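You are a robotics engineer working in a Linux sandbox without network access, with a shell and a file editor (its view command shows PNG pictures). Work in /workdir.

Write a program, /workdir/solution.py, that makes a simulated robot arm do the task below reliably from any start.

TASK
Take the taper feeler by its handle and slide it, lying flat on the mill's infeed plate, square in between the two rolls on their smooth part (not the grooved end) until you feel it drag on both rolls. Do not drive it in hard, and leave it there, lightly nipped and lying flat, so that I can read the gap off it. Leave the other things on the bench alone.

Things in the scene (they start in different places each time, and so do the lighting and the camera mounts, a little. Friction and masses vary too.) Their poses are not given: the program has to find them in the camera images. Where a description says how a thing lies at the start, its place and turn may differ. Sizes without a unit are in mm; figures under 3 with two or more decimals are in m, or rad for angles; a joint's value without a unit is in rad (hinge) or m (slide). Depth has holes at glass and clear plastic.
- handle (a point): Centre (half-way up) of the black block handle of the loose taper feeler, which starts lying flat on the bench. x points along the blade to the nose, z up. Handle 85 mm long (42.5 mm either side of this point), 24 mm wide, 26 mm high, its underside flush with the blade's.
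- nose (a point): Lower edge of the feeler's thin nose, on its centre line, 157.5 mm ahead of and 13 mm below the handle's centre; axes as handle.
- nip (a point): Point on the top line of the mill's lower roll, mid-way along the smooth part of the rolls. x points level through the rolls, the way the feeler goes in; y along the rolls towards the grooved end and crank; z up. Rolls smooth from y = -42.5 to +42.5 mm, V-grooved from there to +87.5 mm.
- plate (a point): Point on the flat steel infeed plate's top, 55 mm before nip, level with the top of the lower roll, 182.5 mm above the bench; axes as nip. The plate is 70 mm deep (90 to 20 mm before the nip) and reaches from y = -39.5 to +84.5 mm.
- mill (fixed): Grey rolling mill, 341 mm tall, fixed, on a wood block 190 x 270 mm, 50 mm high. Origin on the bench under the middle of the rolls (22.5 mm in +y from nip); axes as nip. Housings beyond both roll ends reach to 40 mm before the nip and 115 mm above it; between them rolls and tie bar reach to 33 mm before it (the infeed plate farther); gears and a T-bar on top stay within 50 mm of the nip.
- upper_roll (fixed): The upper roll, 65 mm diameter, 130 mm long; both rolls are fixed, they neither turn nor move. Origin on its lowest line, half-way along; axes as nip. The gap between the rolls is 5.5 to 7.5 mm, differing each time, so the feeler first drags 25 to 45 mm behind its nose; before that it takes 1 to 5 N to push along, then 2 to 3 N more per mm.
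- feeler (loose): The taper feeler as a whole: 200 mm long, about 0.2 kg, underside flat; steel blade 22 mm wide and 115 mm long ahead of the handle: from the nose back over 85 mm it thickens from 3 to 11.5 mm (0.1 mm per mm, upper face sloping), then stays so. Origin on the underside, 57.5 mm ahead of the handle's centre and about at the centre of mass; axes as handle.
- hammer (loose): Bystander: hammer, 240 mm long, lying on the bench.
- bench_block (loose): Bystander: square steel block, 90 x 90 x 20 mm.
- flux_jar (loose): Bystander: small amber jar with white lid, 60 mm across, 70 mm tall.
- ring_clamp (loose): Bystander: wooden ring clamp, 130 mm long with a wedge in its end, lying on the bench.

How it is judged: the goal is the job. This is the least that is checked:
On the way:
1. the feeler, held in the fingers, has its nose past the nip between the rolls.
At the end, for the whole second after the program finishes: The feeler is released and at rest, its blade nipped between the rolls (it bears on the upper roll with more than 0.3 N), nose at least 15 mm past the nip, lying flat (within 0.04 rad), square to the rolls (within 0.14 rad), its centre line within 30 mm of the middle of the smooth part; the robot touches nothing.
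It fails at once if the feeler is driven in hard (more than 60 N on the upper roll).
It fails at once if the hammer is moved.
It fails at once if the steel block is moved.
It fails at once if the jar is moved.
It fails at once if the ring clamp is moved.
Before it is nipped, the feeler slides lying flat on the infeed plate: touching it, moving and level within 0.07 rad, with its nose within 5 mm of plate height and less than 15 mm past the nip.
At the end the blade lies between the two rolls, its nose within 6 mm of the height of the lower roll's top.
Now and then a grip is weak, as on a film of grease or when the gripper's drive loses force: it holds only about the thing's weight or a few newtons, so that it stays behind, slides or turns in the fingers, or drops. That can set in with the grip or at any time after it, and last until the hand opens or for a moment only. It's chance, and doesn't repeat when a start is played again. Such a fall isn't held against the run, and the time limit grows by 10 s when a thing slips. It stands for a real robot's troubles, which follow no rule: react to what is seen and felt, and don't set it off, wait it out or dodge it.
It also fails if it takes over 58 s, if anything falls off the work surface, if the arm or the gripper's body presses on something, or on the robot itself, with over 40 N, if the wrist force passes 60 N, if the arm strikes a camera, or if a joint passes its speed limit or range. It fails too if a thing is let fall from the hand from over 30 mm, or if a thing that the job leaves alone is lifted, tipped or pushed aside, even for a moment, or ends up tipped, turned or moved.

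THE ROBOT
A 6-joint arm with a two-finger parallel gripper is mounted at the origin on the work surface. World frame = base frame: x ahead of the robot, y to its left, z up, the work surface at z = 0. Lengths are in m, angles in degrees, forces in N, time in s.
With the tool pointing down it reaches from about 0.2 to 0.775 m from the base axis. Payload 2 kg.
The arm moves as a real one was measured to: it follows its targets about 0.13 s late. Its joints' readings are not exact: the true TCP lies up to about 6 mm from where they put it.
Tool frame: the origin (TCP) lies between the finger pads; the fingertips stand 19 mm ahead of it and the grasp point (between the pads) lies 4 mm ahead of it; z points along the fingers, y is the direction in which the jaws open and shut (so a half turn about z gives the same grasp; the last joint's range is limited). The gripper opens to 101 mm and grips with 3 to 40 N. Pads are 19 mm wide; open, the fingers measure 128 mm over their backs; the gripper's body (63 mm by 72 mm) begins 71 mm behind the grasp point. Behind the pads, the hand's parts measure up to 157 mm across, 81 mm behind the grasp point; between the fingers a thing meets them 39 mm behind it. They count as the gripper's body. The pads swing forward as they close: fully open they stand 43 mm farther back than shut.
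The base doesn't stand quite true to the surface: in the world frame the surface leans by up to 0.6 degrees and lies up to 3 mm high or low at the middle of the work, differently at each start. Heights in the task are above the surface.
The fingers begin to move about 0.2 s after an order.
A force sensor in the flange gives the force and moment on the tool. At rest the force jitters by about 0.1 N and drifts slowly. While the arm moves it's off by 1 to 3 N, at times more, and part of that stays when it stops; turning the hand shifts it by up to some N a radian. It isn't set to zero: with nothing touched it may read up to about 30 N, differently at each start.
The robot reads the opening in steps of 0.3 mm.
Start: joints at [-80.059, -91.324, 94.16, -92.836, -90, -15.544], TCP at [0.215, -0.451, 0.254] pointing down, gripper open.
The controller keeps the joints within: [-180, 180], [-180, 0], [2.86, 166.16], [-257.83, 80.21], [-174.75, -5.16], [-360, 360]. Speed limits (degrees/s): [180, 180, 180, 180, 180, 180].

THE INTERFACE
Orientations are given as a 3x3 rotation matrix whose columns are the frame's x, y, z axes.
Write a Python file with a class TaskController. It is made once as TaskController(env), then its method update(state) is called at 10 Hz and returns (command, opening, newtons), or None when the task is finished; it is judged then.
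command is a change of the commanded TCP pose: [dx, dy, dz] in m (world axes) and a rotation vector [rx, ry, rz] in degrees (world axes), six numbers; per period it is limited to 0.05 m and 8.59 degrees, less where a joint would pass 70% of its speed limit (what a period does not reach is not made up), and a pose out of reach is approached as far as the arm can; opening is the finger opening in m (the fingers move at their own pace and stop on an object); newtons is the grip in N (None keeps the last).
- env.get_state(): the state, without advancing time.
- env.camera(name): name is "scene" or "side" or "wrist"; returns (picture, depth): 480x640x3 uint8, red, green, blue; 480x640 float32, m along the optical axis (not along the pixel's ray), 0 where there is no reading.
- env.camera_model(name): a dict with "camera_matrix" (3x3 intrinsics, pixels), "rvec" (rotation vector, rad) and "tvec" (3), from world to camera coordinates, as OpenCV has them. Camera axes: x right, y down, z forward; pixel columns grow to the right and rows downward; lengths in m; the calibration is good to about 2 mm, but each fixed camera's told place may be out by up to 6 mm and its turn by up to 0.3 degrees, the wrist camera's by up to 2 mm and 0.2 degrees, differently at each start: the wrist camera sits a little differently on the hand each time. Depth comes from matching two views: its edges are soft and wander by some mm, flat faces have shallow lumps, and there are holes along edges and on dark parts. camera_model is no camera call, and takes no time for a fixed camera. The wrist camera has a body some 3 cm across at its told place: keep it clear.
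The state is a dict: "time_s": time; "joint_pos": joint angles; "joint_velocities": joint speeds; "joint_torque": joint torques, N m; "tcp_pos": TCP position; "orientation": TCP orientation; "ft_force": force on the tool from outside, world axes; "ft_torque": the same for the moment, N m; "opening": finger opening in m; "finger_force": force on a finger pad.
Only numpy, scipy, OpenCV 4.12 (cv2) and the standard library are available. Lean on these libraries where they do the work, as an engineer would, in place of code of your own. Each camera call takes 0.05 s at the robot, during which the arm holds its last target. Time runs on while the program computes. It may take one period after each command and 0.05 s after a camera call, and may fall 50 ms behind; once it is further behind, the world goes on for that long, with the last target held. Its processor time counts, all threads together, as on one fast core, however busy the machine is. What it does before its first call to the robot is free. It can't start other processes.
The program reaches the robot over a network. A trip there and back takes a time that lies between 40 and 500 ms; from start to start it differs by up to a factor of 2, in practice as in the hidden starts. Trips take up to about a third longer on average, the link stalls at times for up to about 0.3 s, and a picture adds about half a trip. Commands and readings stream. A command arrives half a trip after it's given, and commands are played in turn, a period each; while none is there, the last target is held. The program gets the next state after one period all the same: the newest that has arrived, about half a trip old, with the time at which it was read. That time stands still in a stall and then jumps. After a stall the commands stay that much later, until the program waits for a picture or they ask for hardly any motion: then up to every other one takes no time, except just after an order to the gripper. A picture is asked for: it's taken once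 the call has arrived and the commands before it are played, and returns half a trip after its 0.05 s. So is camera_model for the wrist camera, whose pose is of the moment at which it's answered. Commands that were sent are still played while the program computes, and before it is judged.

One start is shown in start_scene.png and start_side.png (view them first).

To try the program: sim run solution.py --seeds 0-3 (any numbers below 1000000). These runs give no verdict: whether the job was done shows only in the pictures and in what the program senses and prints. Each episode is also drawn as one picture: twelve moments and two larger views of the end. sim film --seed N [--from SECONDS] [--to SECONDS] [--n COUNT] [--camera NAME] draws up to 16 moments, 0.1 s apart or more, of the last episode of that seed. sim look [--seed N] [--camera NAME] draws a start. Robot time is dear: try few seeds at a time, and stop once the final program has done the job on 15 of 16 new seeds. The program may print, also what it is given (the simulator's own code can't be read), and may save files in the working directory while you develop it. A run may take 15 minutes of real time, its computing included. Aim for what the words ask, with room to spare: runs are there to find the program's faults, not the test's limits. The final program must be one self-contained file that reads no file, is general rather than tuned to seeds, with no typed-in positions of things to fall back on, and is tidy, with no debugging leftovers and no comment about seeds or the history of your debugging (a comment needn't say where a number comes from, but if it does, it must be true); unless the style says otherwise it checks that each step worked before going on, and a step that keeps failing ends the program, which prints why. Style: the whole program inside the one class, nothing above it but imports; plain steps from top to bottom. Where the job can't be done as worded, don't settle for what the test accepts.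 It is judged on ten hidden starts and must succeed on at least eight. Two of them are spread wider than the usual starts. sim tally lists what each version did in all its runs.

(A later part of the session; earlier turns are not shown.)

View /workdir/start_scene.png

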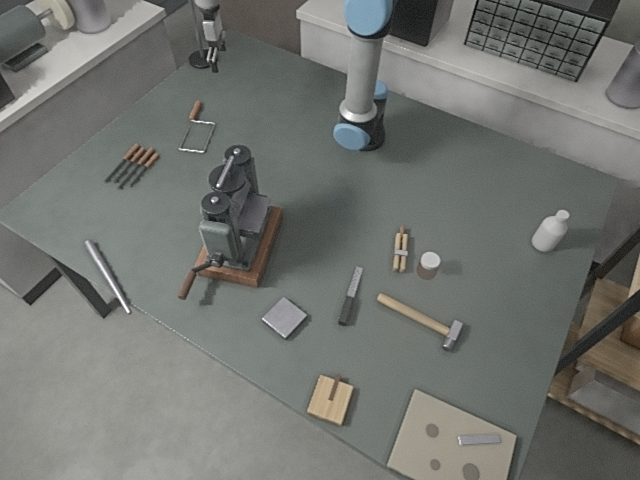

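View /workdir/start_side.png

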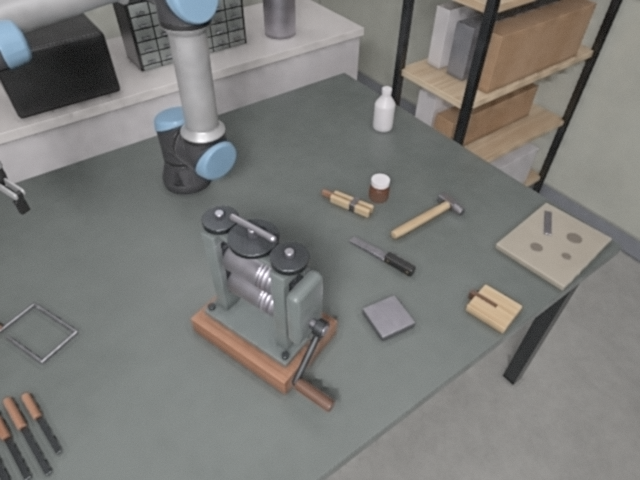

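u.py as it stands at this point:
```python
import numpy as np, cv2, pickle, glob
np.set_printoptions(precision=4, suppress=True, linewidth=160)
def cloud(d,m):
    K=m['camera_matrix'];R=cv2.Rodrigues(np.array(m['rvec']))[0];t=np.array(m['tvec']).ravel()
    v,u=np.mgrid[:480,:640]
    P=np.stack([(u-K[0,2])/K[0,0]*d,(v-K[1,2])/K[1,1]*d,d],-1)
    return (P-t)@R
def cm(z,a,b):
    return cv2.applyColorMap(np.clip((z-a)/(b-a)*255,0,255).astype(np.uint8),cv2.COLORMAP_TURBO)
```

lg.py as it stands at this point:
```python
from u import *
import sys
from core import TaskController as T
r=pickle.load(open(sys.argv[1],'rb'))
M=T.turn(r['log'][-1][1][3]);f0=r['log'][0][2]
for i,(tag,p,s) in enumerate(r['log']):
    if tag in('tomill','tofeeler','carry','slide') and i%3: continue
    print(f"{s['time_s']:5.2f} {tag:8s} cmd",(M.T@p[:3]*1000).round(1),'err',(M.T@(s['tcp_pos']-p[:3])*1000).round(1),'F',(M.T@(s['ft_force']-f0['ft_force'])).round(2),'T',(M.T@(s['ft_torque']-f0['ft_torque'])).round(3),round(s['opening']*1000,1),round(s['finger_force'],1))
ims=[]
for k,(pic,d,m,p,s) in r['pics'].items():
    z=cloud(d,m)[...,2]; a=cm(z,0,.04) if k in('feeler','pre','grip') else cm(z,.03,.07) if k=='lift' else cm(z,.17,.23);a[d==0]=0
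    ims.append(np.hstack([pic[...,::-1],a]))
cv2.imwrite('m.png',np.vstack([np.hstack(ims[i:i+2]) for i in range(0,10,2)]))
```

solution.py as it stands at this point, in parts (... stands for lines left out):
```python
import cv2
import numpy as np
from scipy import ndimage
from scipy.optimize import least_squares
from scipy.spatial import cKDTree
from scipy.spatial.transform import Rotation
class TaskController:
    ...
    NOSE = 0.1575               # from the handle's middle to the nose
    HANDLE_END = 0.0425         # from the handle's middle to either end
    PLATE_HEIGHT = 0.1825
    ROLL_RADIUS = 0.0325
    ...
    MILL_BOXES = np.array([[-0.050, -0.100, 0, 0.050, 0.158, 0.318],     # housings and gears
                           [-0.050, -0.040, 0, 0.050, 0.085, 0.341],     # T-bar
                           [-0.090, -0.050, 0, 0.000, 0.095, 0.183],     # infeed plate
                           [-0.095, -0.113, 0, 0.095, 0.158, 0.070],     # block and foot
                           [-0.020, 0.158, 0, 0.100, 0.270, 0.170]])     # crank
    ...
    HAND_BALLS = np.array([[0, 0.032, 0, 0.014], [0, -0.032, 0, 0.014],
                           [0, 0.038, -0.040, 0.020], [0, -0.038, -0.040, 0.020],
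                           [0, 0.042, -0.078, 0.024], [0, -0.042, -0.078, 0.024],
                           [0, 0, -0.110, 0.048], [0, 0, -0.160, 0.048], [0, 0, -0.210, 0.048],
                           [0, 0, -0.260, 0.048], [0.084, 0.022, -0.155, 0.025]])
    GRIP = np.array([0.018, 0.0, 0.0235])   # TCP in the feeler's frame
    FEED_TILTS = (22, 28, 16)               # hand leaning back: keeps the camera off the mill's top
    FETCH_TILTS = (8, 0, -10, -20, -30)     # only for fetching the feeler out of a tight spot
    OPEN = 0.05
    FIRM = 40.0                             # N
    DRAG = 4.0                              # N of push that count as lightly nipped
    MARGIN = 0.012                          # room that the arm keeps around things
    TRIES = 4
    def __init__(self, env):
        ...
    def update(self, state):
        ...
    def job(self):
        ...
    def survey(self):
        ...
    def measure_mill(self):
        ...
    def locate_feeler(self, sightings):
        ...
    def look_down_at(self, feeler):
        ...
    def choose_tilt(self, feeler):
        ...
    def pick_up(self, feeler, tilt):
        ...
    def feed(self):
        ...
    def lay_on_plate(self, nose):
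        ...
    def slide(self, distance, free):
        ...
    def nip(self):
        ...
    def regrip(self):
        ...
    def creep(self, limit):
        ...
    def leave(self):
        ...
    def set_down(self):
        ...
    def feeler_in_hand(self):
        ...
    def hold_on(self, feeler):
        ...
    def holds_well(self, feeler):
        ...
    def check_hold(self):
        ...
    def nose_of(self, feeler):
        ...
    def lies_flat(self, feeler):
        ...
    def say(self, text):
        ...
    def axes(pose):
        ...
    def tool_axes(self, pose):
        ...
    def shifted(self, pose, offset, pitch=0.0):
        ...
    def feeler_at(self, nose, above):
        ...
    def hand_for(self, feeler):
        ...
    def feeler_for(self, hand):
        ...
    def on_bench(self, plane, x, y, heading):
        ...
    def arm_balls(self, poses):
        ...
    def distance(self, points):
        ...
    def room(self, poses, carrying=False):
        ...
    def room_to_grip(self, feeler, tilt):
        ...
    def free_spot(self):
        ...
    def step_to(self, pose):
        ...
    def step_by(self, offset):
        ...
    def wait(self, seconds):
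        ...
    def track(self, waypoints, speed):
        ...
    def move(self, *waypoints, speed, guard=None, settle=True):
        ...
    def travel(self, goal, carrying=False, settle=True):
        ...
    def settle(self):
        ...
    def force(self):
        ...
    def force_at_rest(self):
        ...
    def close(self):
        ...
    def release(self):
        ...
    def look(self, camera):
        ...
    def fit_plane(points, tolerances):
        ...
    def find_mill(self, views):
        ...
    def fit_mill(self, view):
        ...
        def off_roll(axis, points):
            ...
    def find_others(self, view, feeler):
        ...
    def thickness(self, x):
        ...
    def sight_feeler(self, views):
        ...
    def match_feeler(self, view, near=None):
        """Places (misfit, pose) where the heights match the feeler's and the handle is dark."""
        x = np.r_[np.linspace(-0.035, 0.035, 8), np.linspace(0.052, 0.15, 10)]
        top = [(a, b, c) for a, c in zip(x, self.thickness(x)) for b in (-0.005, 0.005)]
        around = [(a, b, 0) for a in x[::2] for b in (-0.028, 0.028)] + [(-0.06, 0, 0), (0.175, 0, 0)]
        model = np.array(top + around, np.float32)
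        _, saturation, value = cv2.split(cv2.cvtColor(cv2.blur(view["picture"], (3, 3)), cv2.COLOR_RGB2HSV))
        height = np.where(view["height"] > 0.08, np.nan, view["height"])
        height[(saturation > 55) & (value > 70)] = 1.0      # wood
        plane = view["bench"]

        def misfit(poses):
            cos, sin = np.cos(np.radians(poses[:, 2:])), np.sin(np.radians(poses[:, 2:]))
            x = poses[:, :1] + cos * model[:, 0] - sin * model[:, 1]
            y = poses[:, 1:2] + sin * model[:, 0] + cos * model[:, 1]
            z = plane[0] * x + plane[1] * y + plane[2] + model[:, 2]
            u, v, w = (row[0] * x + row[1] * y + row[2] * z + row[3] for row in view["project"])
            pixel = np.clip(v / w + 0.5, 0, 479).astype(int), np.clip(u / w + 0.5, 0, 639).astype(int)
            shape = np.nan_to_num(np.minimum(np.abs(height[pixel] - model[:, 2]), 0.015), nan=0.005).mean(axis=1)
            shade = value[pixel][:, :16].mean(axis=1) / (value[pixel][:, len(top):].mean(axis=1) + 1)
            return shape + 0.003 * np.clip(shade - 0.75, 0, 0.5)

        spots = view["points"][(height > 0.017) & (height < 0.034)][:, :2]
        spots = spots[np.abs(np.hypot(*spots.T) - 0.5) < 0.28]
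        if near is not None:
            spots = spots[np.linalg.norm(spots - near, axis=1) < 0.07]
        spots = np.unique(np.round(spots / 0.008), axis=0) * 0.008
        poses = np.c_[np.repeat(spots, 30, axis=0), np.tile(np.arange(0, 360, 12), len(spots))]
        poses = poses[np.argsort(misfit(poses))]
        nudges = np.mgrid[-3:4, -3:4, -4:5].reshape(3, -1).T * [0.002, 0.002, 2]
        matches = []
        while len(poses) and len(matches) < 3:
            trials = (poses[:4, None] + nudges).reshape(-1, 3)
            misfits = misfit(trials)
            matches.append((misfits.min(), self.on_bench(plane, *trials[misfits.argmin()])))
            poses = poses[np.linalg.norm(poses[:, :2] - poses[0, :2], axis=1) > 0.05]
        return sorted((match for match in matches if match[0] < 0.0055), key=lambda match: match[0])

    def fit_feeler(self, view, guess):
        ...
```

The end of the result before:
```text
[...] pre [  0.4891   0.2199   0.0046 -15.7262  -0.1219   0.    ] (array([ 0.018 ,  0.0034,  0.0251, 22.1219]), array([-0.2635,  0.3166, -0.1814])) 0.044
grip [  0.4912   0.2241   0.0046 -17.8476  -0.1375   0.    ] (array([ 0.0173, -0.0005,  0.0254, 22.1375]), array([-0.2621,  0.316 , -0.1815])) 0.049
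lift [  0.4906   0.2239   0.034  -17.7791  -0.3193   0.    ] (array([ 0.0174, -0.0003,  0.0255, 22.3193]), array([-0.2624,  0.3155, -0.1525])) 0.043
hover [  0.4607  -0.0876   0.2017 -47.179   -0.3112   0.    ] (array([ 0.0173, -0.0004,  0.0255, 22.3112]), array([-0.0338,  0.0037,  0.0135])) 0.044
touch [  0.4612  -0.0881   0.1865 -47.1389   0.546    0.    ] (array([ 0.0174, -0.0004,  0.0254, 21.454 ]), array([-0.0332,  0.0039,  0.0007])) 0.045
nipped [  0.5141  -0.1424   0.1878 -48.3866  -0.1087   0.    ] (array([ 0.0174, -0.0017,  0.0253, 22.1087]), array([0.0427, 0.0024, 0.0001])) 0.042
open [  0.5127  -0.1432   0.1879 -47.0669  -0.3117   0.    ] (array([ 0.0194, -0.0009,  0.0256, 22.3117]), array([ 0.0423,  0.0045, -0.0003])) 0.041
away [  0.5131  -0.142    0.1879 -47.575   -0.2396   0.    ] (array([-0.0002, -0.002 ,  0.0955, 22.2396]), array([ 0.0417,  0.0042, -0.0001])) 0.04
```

```bash
cd /workdir; python3 - <<'E'
s=open('solution.py').read()
s=s.replace("spots = spots[np.abs(np.hypot(*spots.T) - 0.5) < 0.28]","spots = spots[(np.abs(np.hypot(*spots.T) - 0.5) < 0.28) & (spots[:, 0] > 0.1)]")
open('solution.py','w').write(s)
E
cat > wrap.py <<'E'

Base = TaskController
class TaskController(Base):
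    def __init__(self, env):
        self.rec = dict(pics=[], log=[]); self.tag = ''
        outer = self
        class Spy:
            def get_state(s): return env.get_state()
            def camera(s, n):
                s.p = env.camera(n); return s.p
            def camera_model(s, n):
                m = env.camera_model(n)
                outer.rec['pics'].append((n, outer.tag, *s.p, m, outer.pose.copy(), outer.state, outer.mill, None if outer.hold is None else outer.hold.copy()))
                return m
        super().__init__(Spy())
    def where(self):
        g, names = self.steps, []
        while g is not None and hasattr(g, 'gi_code'):
            names.append(g.gi_code.co_name); g = g.gi_yieldfrom
        return '/'.join(n for n in names if n != 'job')
    def update(self, state):
        import pickle, traceback
        try: out = super().update(state)
        except Exception: traceback.print_exc(); print(traceback.format_exc()); out = None
        self.tag = self.where()
        self.rec['log'].append((self.tag, self.pose.copy(), state))
        if out is None:
            self.rec['mill'] = self.mill
            name = '/workdir/data/r_%d_%d.pkl' % (self.mill[0]*1000, -self.mill[1]*1000); print(name)
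            pickle.dump(self.rec, open(name, 'wb'))
            return None
        return self.tamper(out)
    def tamper(self, out): return out
    def check_hold(self):
        r = super().check_hold()
        self.say('hold %s %s F%.0f' % (np.round(self.hold*[1e3,1e3,1e3,1], 1), None if r is None else (np.round(self.nose_of(r)*1e3, 1), round(r[4]-self.mill[4], 2)), self.state['finger_force']))
        return r
    def choose_tilt(self, f):
        t = super().choose_tilt(f); self.say('feeler %s mill %s tilt %d room %.3f' % (f.round(3), self.mill.round(3), t, self.room_to_grip(f, t))); return t
E
cat > pull.py <<'E'
    def job(self):
        grip = None
        yield from super().job()
        yield from self.wait(2.0)
        yield from self.move(self.gp, speed=.1)
        yield from self.close()
        f0 = yield from self.force_at_rest(); F = []
        for i in range(26):
            yield self.step_by([-.0002, 0, 0]); F.append(round(float((self.force()-f0)[0]), 1))
        print('pull', F)
    def leave(self):
        self.gp = self.pose.copy()
        yield from super().leave()
E
cat > lg.py <<'E'
from u import *
import sys,re
from solution import TaskController as T
r=pickle.load(open(sys.argv[1],'rb'));mill=r['mill']
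M=T.axes(mill);f0=r['log'][0][2]
for i,(tag,p,s) in enumerate(r['log']):
    if not re.search(sys.argv[2],tag): continue
    print(f"{s['time_s']:5.2f} {tag[-28:]:28s}",(M.T@(p[:3]-mill[:3])*1000).round(1),'e',(M.T@(s['tcp_pos']-p[:3])*1000).round(1),'F',(M.T@(s['ft_force']-f0['ft_force'])).round(1),round(s['opening']*1000,1),round(s['finger_force'],1))
E
cat solution.py wrap.py pull.py > dev.py; sim run dev.py --seeds 6-9
```

```text
seed 6: ran (35.68 s, 0.17 s of it while the program computed)
  peaks (forces smoothed over 0.04 s; joint_speed as a share of its limit): {'wrist_N': 6.63, 'joint_speed': 0.33}
  printed:
      5.5 s: feeler [ 4.6500e-01  2.8000e-01  9.0000e-03 -4.1985e+01 -2.8300e-01  0.0000e+00] mill [ 6.0400e-01 -5.5000e-02  1.9000e-01 -6.6964e+01 -2.2600e-01  2.9000e-02] tilt 22 room 0.202
      9.5 s: hold [17.4  1.3 23.9 22.2] (array([-218.9,   69. , -159. ]), np.float64(-0.29)) F35
     11.7 s: hold [17.6  1.3 23.9 22.2] (array([-135.3,    0.6,   19.7]), np.float64(0.01)) F35
     15.1 s: hold [17.4  1.4 24.2 21.9] (array([-49.7,   1. ,   0.1]), np.float64(0.03)) F35
     25.9 s: the rolls drag with 5.7 N
     27.1 s: done: nose 36.9 mm past the nip and 1.5 mm off the middle, skew 0.4 deg, pitch -0.0 deg
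    pull [0.1, 0.7, 1.6, 3.3, 4.6, 4.8, 4.2, 3.4, 2.6, 2.7, 2.7, 2.6, 2.8, 2.8, 2.7, 2.9, 3.0, 3.0, 3.3, 3.0, 3.1, 3.3, 3.0, 3.3, 3.2, 3.2]
    /workdir/data/r_604_54.pkl
seed 7: ran (33.57 s, 0.23 s of it while the program computed)
  peaks (forces smoothed over 0.04 s; joint_speed as a share of its limit): {'wrist_N': 5.5, 'joint_speed': 0.46}
  printed:
      5.8 s: feeler [ 6.3300e-01  1.5600e-01  7.0000e-03 -1.3913e+02 -1.0020e+00  0.0000e+00] mill [  0.682  -0.09    0.188 -71.494  -0.416   0.6  ] tilt 22 room 0.061
      9.8 s: hold [17.   0.2 23.8 22.2] (array([-186.4, -117.1, -159.8]), np.float64(-0.78)) F37
     12.7 s: hold [17.   0.  23.8 22.3] (array([-135.1,    0.5,   19.6]), np.float64(-0.06)) F37
     16.1 s: hold [17.   0.2 23.8 21.9] (array([-49.9,   0.5,   0. ]), np.float64(0.07)) F37
     23.8 s: the rolls drag with 5.3 N
     25.0 s: done: nose 23.1 mm past the nip and 1.3 mm off the middle, skew 0.8 deg, pitch 0.0 deg
    pull [0.1, 0.5, 1.3, 2.7, 4.2, 5.0, 4.7, 3.3, 2.7, 2.7, 2.1, 2.3, 2.3, 2.4, 2.4, 2.6, 2.4, 2.5, 2.5, 2.6, 2.4, 2.5, 2.7, 2.6, 2.5, 2.4]
    /workdir/data/r_682_89.pkl
seed 8: ran (36.43 s, 0.13 s of it while the program computed)
  peaks (forces smoothed over 0.04 s; joint_speed as a share of its limit): {'wrist_N': 6.15, 'joint_speed': 0.56}
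  printed:
      6.0 s: feeler [4.2500e-01 1.9500e-01 4.0000e-03 5.1423e+01 1.4500e-01 0.0000e+00] mill [ 4.720e-01 -1.200e-02  1.870e-01 -5.277e+01  1.140e-01  1.200e-02] tilt 22 room 0.035
     10.0 s: hold [17.8  0.1 24.1 22.2] (array([-232. ,  240.6, -158.1]), np.float64(-0.18)) F35
     13.2 s: hold [17.8  0.4 24.1 22.2] (array([-135.1,    0.2,   19.8]), np.float64(0.01)) F35
     16.6 s: hold [18.2  0.5 24.1 21.8] (array([-50.3,   0.7,   0.2]), np.float64(0.14)) F36
     26.5 s: the rolls drag with 5.4 N
     27.8 s: done: nose 32.0 mm past the nip and 0.9 mm off the middle, skew 0.3 deg, pitch -0.1 deg
    pull [0.0, 1.5, 3.7, 5.7, 5.2, 4.2, 3.8, 3.4, 3.4, 3.5, 3.4, 3.7, 3.7, 3.9, 4.0, 3.8, 3.8, 3.8, 3.8, 3.7, 3.4, 3.6, 3.7, 3.6, 3.7, 3.8]
    /workdir/data/r_471_11.pkl
seed 9: ran (37.49 s, 0.09 s of it while the program computed)
  peaks (forces smoothed over 0.04 s; joint_speed as a share of its limit): {'wrist_N': 10.12, 'joint_speed': 0.62}
  printed:
      5.3 s: feeler [ 5.130e-01  2.320e-01  1.000e-03 -2.049e+02 -2.800e-02  0.000e+00] mill [  0.519  -0.268   0.187 -53.035   0.369  -0.381] tilt 22 room 0.144
      9.2 s: hold [18.6  1.2 22.9 22.1] (array([-542.6,  223.2, -155.6]), np.float64(-0.51)) F36
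     13.1 s: hold [18.6  1.3 22.9 22.2] (array([-135.1,    1.4,   19.7]), np.float64(-0.06)) F35
     16.1 s: hold [18.7  1.5 22.9 21.8] (array([-49.9,   1.5,   1.1]), np.float64(0.09)) F36
     27.6 s: the rolls drag with 8.6 N
     28.9 s: done: nose 40.4 mm past the nip and 1.3 mm off the middle, skew 0.3 deg, pitch -0.1 deg
    pull [0.1, 2.1, 5.3, 8.0, 7.3, 6.5, 5.7, 5.2, 4.4, 4.4, 4.4, 4.6, 4.4, 4.9, 4.7, 4.7, 4.5, 4.6, 4.4, 4.4, 4.6, 4.6, 4.3, 4.4, 4.3, 4.5]
    /workdir/data/r_519_268.pkl
seed 6 drawn, picture: /workdir/pics/film_10_6.png
seed 7 drawn, picture: /workdir/pics/film_10_7.png
seed 8 drawn, picture: /workdir/pics/film_10_8.png
seed 9 drawn, picture: /workdir/pics/film_10_9.png
4 run
```

View /workdir/pics/film_10_8.png

```bash
cd /workdir; python3 lg.py data/r_519_268.pkl 'lay_on|slide|nip' | awk 'NR<75 && NR%2 || NR>105'; sim tally
```

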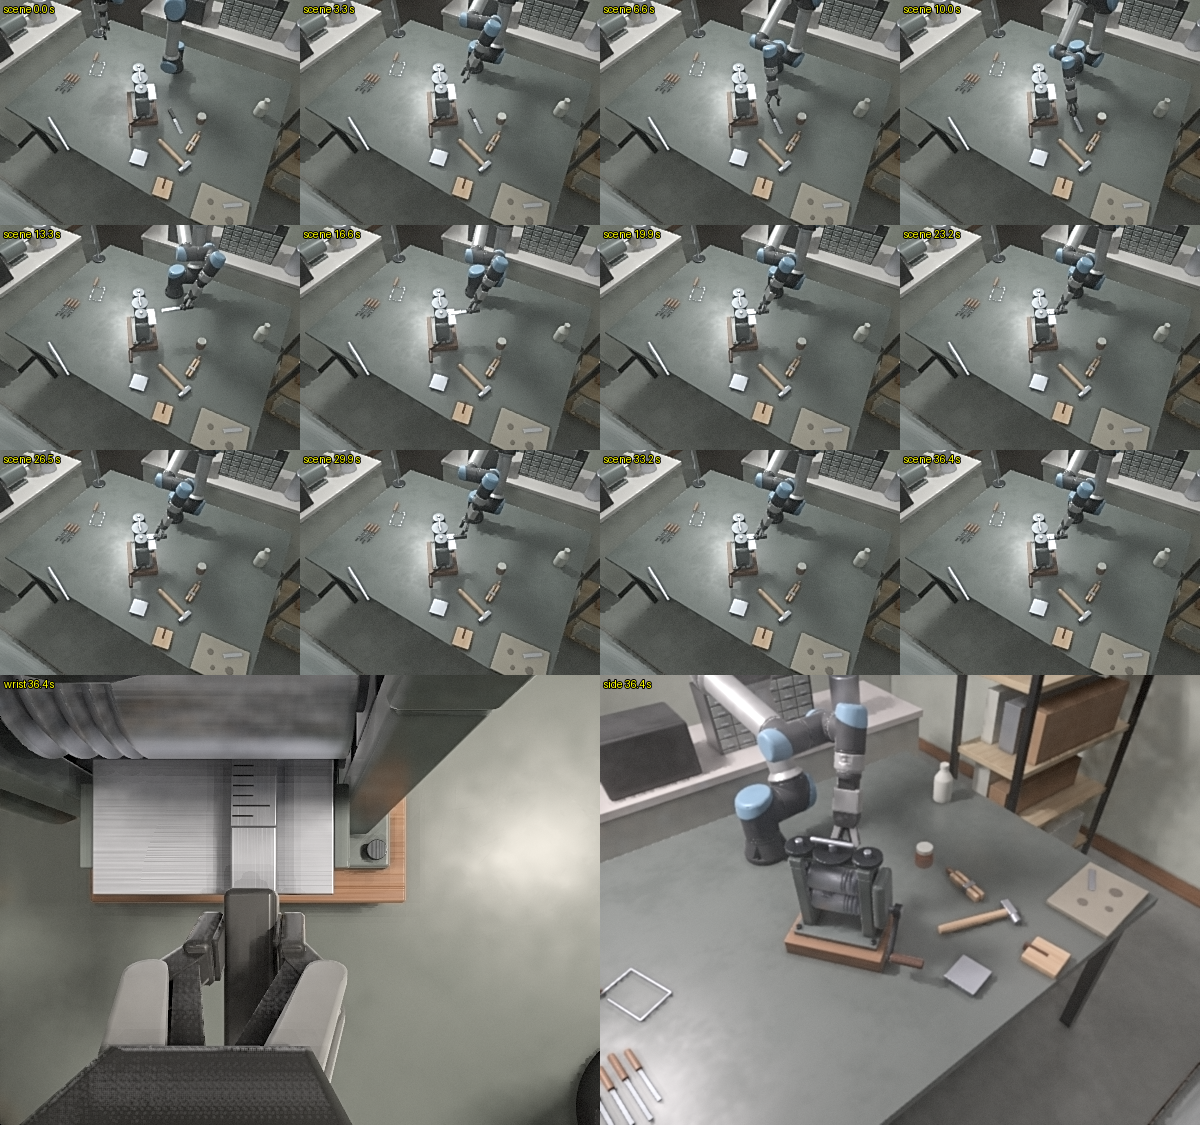

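```text
13.08 feed/lay_on_plate/move       [-272.1    1.2   42.7] e [-1.9 -0.1  0. ] F [-0.6  0.4 -1.6] 23.0 35.5
13.48 feed/lay_on_plate/move       [-263.     1.2   41.4] e [-10.   -0.1   1.2] F [-1.3  0.4 -1.9] 23.0 35.5
13.68 feed/lay_on_plate/move       [-246.7    1.3   39.1] e [-19.5  -0.1   2.6] F [-1.2  0.3 -1.7] 23.0 35.5
13.88 feed/lay_on_plate/move       [-228.6    1.3   36.5] e [-23.7  -0.    3.2] F [-1.2  0.3 -1.3] 23.0 35.5
14.07 feed/lay_on_plate/move       [-210.5    1.3   33.9] e [-24.7  -0.    3.3] F [-1.4  0.1 -1.3] 23.0 35.5
14.28 feed/lay_on_plate/move       [-196.4    1.3   29.7] e [-20.   -0.    4.8] F [-1.   0.2 -2. ] 23.0 35.5
14.48 feed/lay_on_plate/move       [-189.5    1.3   26.5] e [-11.3  -0.1   4.2] F [-0.8  0.2 -1.6] 23.0 35.5
14.68 eed/lay_on_plate/move/settle [-188.7    1.3   25.3] e [-3.1 -0.1  2. ] F [-0.7  0.1 -1.5] 23.0 35.5
14.88 eed/lay_on_plate/move/settle [-188.7    1.3   25.3] e [-0.3 -0.1 -0. ] F [-1.   0.1 -1.4] 23.0 35.5
15.07 d/lay_on_plate/force_at_rest [-188.7    1.3   25.3] e [-0.2 -0.1 -0.3] F [-1.2  0.2 -1.4] 23.0 35.5
15.28 feed/lay_on_plate            [-188.7    1.3   25. ] e [-0.1 -0.1 -0. ] F [-0.9  0.2 -1.2] 23.0 35.5
15.48 feed/lay_on_plate            [-188.7    1.3   24.5] e [-0.2 -0.1  0.3] F [-1.   0.1 -1.2] 23.0 35.5
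15.68 feed/lay_on_plate            [-188.7    1.3   24. ] e [-0.1 -0.1  0.5] F [-0.9  0.3 -1.1] 23.0 35.5
15.88 feed/lay_on_plate/wait       [-188.7    1.3   23.8] e [-0.  -0.1  0.3] F [-1.   0.3 -0.4] 23.0 35.6
16.08 feed/slide                   [-186.2    1.3   23.8] e [-2.5 -0.  -0. ] F [-1.3  0.   0.1] 23.0 35.6
16.45 feed/slide                   [-181.2    1.3   23.8] e [-6.4 -0.  -0. ] F [-1.7  0.6 -0.3] 23.0 35.7
16.66 feed/slide                   [-176.2    1.3   23.7] e [-6.7 -0.  -0. ] F [-1.   0.2 -0.2] 23.0 35.6
16.86 feed/slide                   [-171.2    1.3   23.7] e [-6.8 -0.   0. ] F [-1.1  0.1 -0.4] 23.0 35.6
17.06 feed/slide                   [-166.1    1.3   23.6] e [-6.9  0.   0.1] F [-1.4 -0.1 -0.4] 23.0 35.6
17.26 feed/slide                   [-161.1    1.3   23.6] e [-6.8  0.   0. ] F [-1.4 -0.  -0.3] 23.0 35.6
17.46 feed/slide                   [-156.1    1.3   23.6] e [-6.8 -0.   0. ] F [-1.6 -0.   0.9] 23.0 35.6
17.66 feed/slide                   [-151.     1.3   23.6] e [-6.8 -0.  -0. ] F [-1.4 -0.1  0.5] 23.0 35.6
17.86 feed/slide                   [-146.     1.3   23.6] e [-6.8 -0.  -0. ] F [-1.3 -0.1 -0.2] 23.0 35.6
18.05 feed/slide                   [-141.     1.3   23.6] e [-7. -0. -0.] F [-1.   0.1  0.1] 23.0 35.6
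18.26 feed/slide                   [-136.     1.3   23.6] e [-6.8 -0.  -0. ] F [-1.3 -0.1  0.2] 23.0 35.6
18.46 feed/slide                   [-130.9    1.3   23.6] e [-6.8 -0.  -0.1] F [-1.2 -0.1 -0.2] 23.0 35.6
18.66 feed/slide                   [-125.9    1.3   23.5] e [-6.8 -0.  -0. ] F [-1.4 -0.1 -0.2] 23.0 35.6
18.86 feed/slide                   [-120.9    1.3   23.5] e [-6.8  0.   0. ] F [-2.   0.2  0.2] 23.0 35.6
19.05 feed/slide/settle            [-120.9    1.3   23.5] e [-2. -0. -0.] F [-1.2 -0.1  0.4] 23.0 35.6
19.26 nip/creep/force_at_rest      [-120.9    1.3   23.5] e [-0. -0.  0.] F [-1.3  0.3  0.4] 23.0 35.7
19.79 nip/creep/force_at_rest      [-120.9    1.3   23.5] e [ 0. -0.  0.] F [-1.3 -0.1  0.4] 23.0 35.7
19.98 nip/creep                    [-120.1    1.3   23.5] e [-0.7 -0.   0. ] F [-1.4 -0.1  0.5] 23.0 35.7
20.19 nip/creep                    [-119.3    1.3   23.5] e [-1. -0. -0.] F [-1.3  0.3  0.3] 23.0 35.7
20.39 nip/creep                    [-118.5    1.3   23.5] e [-1.  0.  0.] F [-1.6  0.4  0.4] 23.0 35.7
20.59 nip/creep                    [-117.7    1.3   23.5] e [-1. -0.  0.] F [-1.5  0.1  0.5] 23.0 35.7
20.79 nip/creep                    [-116.9    1.3   23.5] e [-1. -0. -0.] F [-1.5  0.1  0.3] 23.0 35.7
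20.86 nip/creep                    [-116.3    1.3   23.5] e [-1.3 -0.   0. ] F [-1.5  0.2  0.6] 23.0 35.7
24.28 nip/creep                    [-103.9    1.3   23.5] e [-1.3 -0.   0. ] F [-1.3  0.2  0.4] 23.0 35.7
24.39 nip/creep                    [-103.5    1.3   23.5] e [-1.3 -0.   0. ] F [-1.2  0.1  0.3] 23.0 35.7
24.49 nip/creep                    [-103.1    1.3   23.5] e [-1.3 -0.   0. ] F [-1.3  0.1  0.3] 23.0 35.7
24.59 nip/creep                    [-102.7    1.3   23.5] e [-1.3 -0.  -0. ] F [-1.3  0.1  0.2] 23.0 35.7
24.69 nip/creep                    [-102.3    1.3   23.5] e [-1.3 -0.   0. ] F [-1.3  0.   0.5] 23.0 35.7
24.79 nip/creep                    [-101.9    1.3   23.5] e [-1.3 -0.   0. ] F [-1.5  0.1  0.5] 23.0 35.7
24.89 nip/creep                    [-101.6    1.3   23.5] e [-1.3 -0.  -0. ] F [-1.4  0.2  0.4] 23.0 35.7
24.99 nip/creep                    [-101.2    1.3   23.5] e [-1.3  0.   0. ] F [-1.5  0.   0.5] 23.0 35.7
25.09 nip/creep                    [-100.8    1.3   23.5] e [-1.3 -0.   0. ] F [-1.5 -0.1  0.4] 23.0 35.7
25.19 nip/creep                    [-100.4    1.3   23.5] e [-1.3 -0.   0. ] F [-1.7  0.3  0.5] 23.0 35.7
25.29 nip/creep                    [-100.     1.3   23.5] e [-1.3 -0.   0. ] F [-1.7  0.2  0.2] 23.0 35.7
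25.38 nip/creep                    [-99.7   1.3  23.5] e [-1.3 -0.   0. ] F [-1.7  0.   0.4] 23.0 35.7
25.48 nip/creep                    [-99.3   1.3  23.5] e [-1.3 -0.  -0. ] F [-1.4  0.2  0.4] 23.0 35.7
25.58 nip/creep                    [-99.    1.3  23.5] e [-1.3 -0.  -0. ] F [-1.5 -0.2  0.5] 23.0 35.7
25.69 nip/creep                    [-98.6   1.3  23.5] e [-1.3  0.   0. ] F [-2.3 -0.1  1.2] 23.0 35.8
25.79 nip/creep/wait               [-98.6   1.3  23.5] e [-1.  0. -0.] F [-3.7 -0.3  1.7] 23.0 36.0
25.89 nip/creep/wait               [-98.6   1.3  23.5] e [-0.7  0.   0. ] F [-6.1 -0.5  3.2] 23.0 36.2
25.99 nip/creep/wait               [-98.6   1.3  23.5] e [-0.4  0.1  0. ] F [-8.3 -0.7  4.5] 23.0 36.5
26.09 nip/creep/force_at_rest      [-98.6   1.3  23.5] e [-0.3  0.1  0. ] F [-9.6 -1.1  5. ] 23.0 36.6
26.19 nip/creep/force_at_rest      [-98.6   1.3  23.5] e [-0.4  0.1 -0. ] F [-9.9 -1.1  5.2] 23.0 36.6
26.28 nip/creep/force_at_rest      [-98.6   1.3  23.5] e [-0.3  0.1 -0. ] F [-9.8 -1.   5.2] 23.0 36.6
26.39 nip/force_at_rest            [-98.6   1.3  23.5] e [-0.3  0.1 -0. ] F [-9.5 -1.2  5.2] 23.0 36.6
26.49 nip/force_at_rest            [-98.6   1.3  23.5] e [-0.3  0.1  0. ] F [-9.6 -1.3  5. ] 23.0 36.6
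26.59 nip/force_at_rest            [-98.6   1.3  23.5] e [-0.3  0.1  0. ] F [-9.6 -1.1  5.1] 23.0 36.6
26.69 nip/release                  [-98.6   1.3  23.5] e [-0.3  0.1  0. ] F [-9.6 -1.1  5.1] 23.0 36.6
26.78 nip/release                  [-98.6   1.3  23.5] e [-0.3  0.  -0. ] F [-9.6 -1.2  4.9] 23.0 36.6
26.88 nip/release                  [-98.6   1.3  23.5] e [-0.3  0.1 -0. ] F [-9.6 -1.1  4.8] 23.0 36.6
26.98 nip/release                  [-98.6   1.3  23.5] e [-0.3  0.1 -0. ] F [-9.6 -1.1  5.1] 23.0 36.6
27.09 nip/release                  [-98.6   1.3  23.5] e [-0.  -0.   0.1] F [-1.  -0.   0.5] 31.1 0.0
27.19 nip/release                  [-98.6   1.3  23.5] e [ 0. -0.  0.] F [-1.2 -0.   0.6] 43.7 0.0
27.29 nip/force_at_rest            [-98.6   1.3  23.5] e [ 0. -0.  0.] F [-1.  -0.1  0.5] 49.8 0.0
27.38 nip/force_at_rest            [-98.6   1.3  23.5] e [ 0. -0.  0.] F [-1.   0.   0.4] 50.1 0.0
27.49 nip/force_at_rest            [-98.6   1.3  23.5] e [ 0. -0.  0.] F [-0.9 -0.1  0.7] 50.1 0.0
version 1, probe.py: 4 runs, on seeds 0-3; peak wrist force 0 N, highest fall 0 mm, largest shift of a thing to be left alone 0 mm
version 2, exp.py: 2 runs, on seeds 0-1; peak wrist force 36 N, highest fall 0 mm, largest shift of a thing to be left alone 0 mm
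version 3, dev.py: 4 runs, on seeds 6-9; peak wrist force 10 N, highest fall 0 mm, largest shift of a thing to be left alone 0 mm
The program as it stands hasn't run.
```

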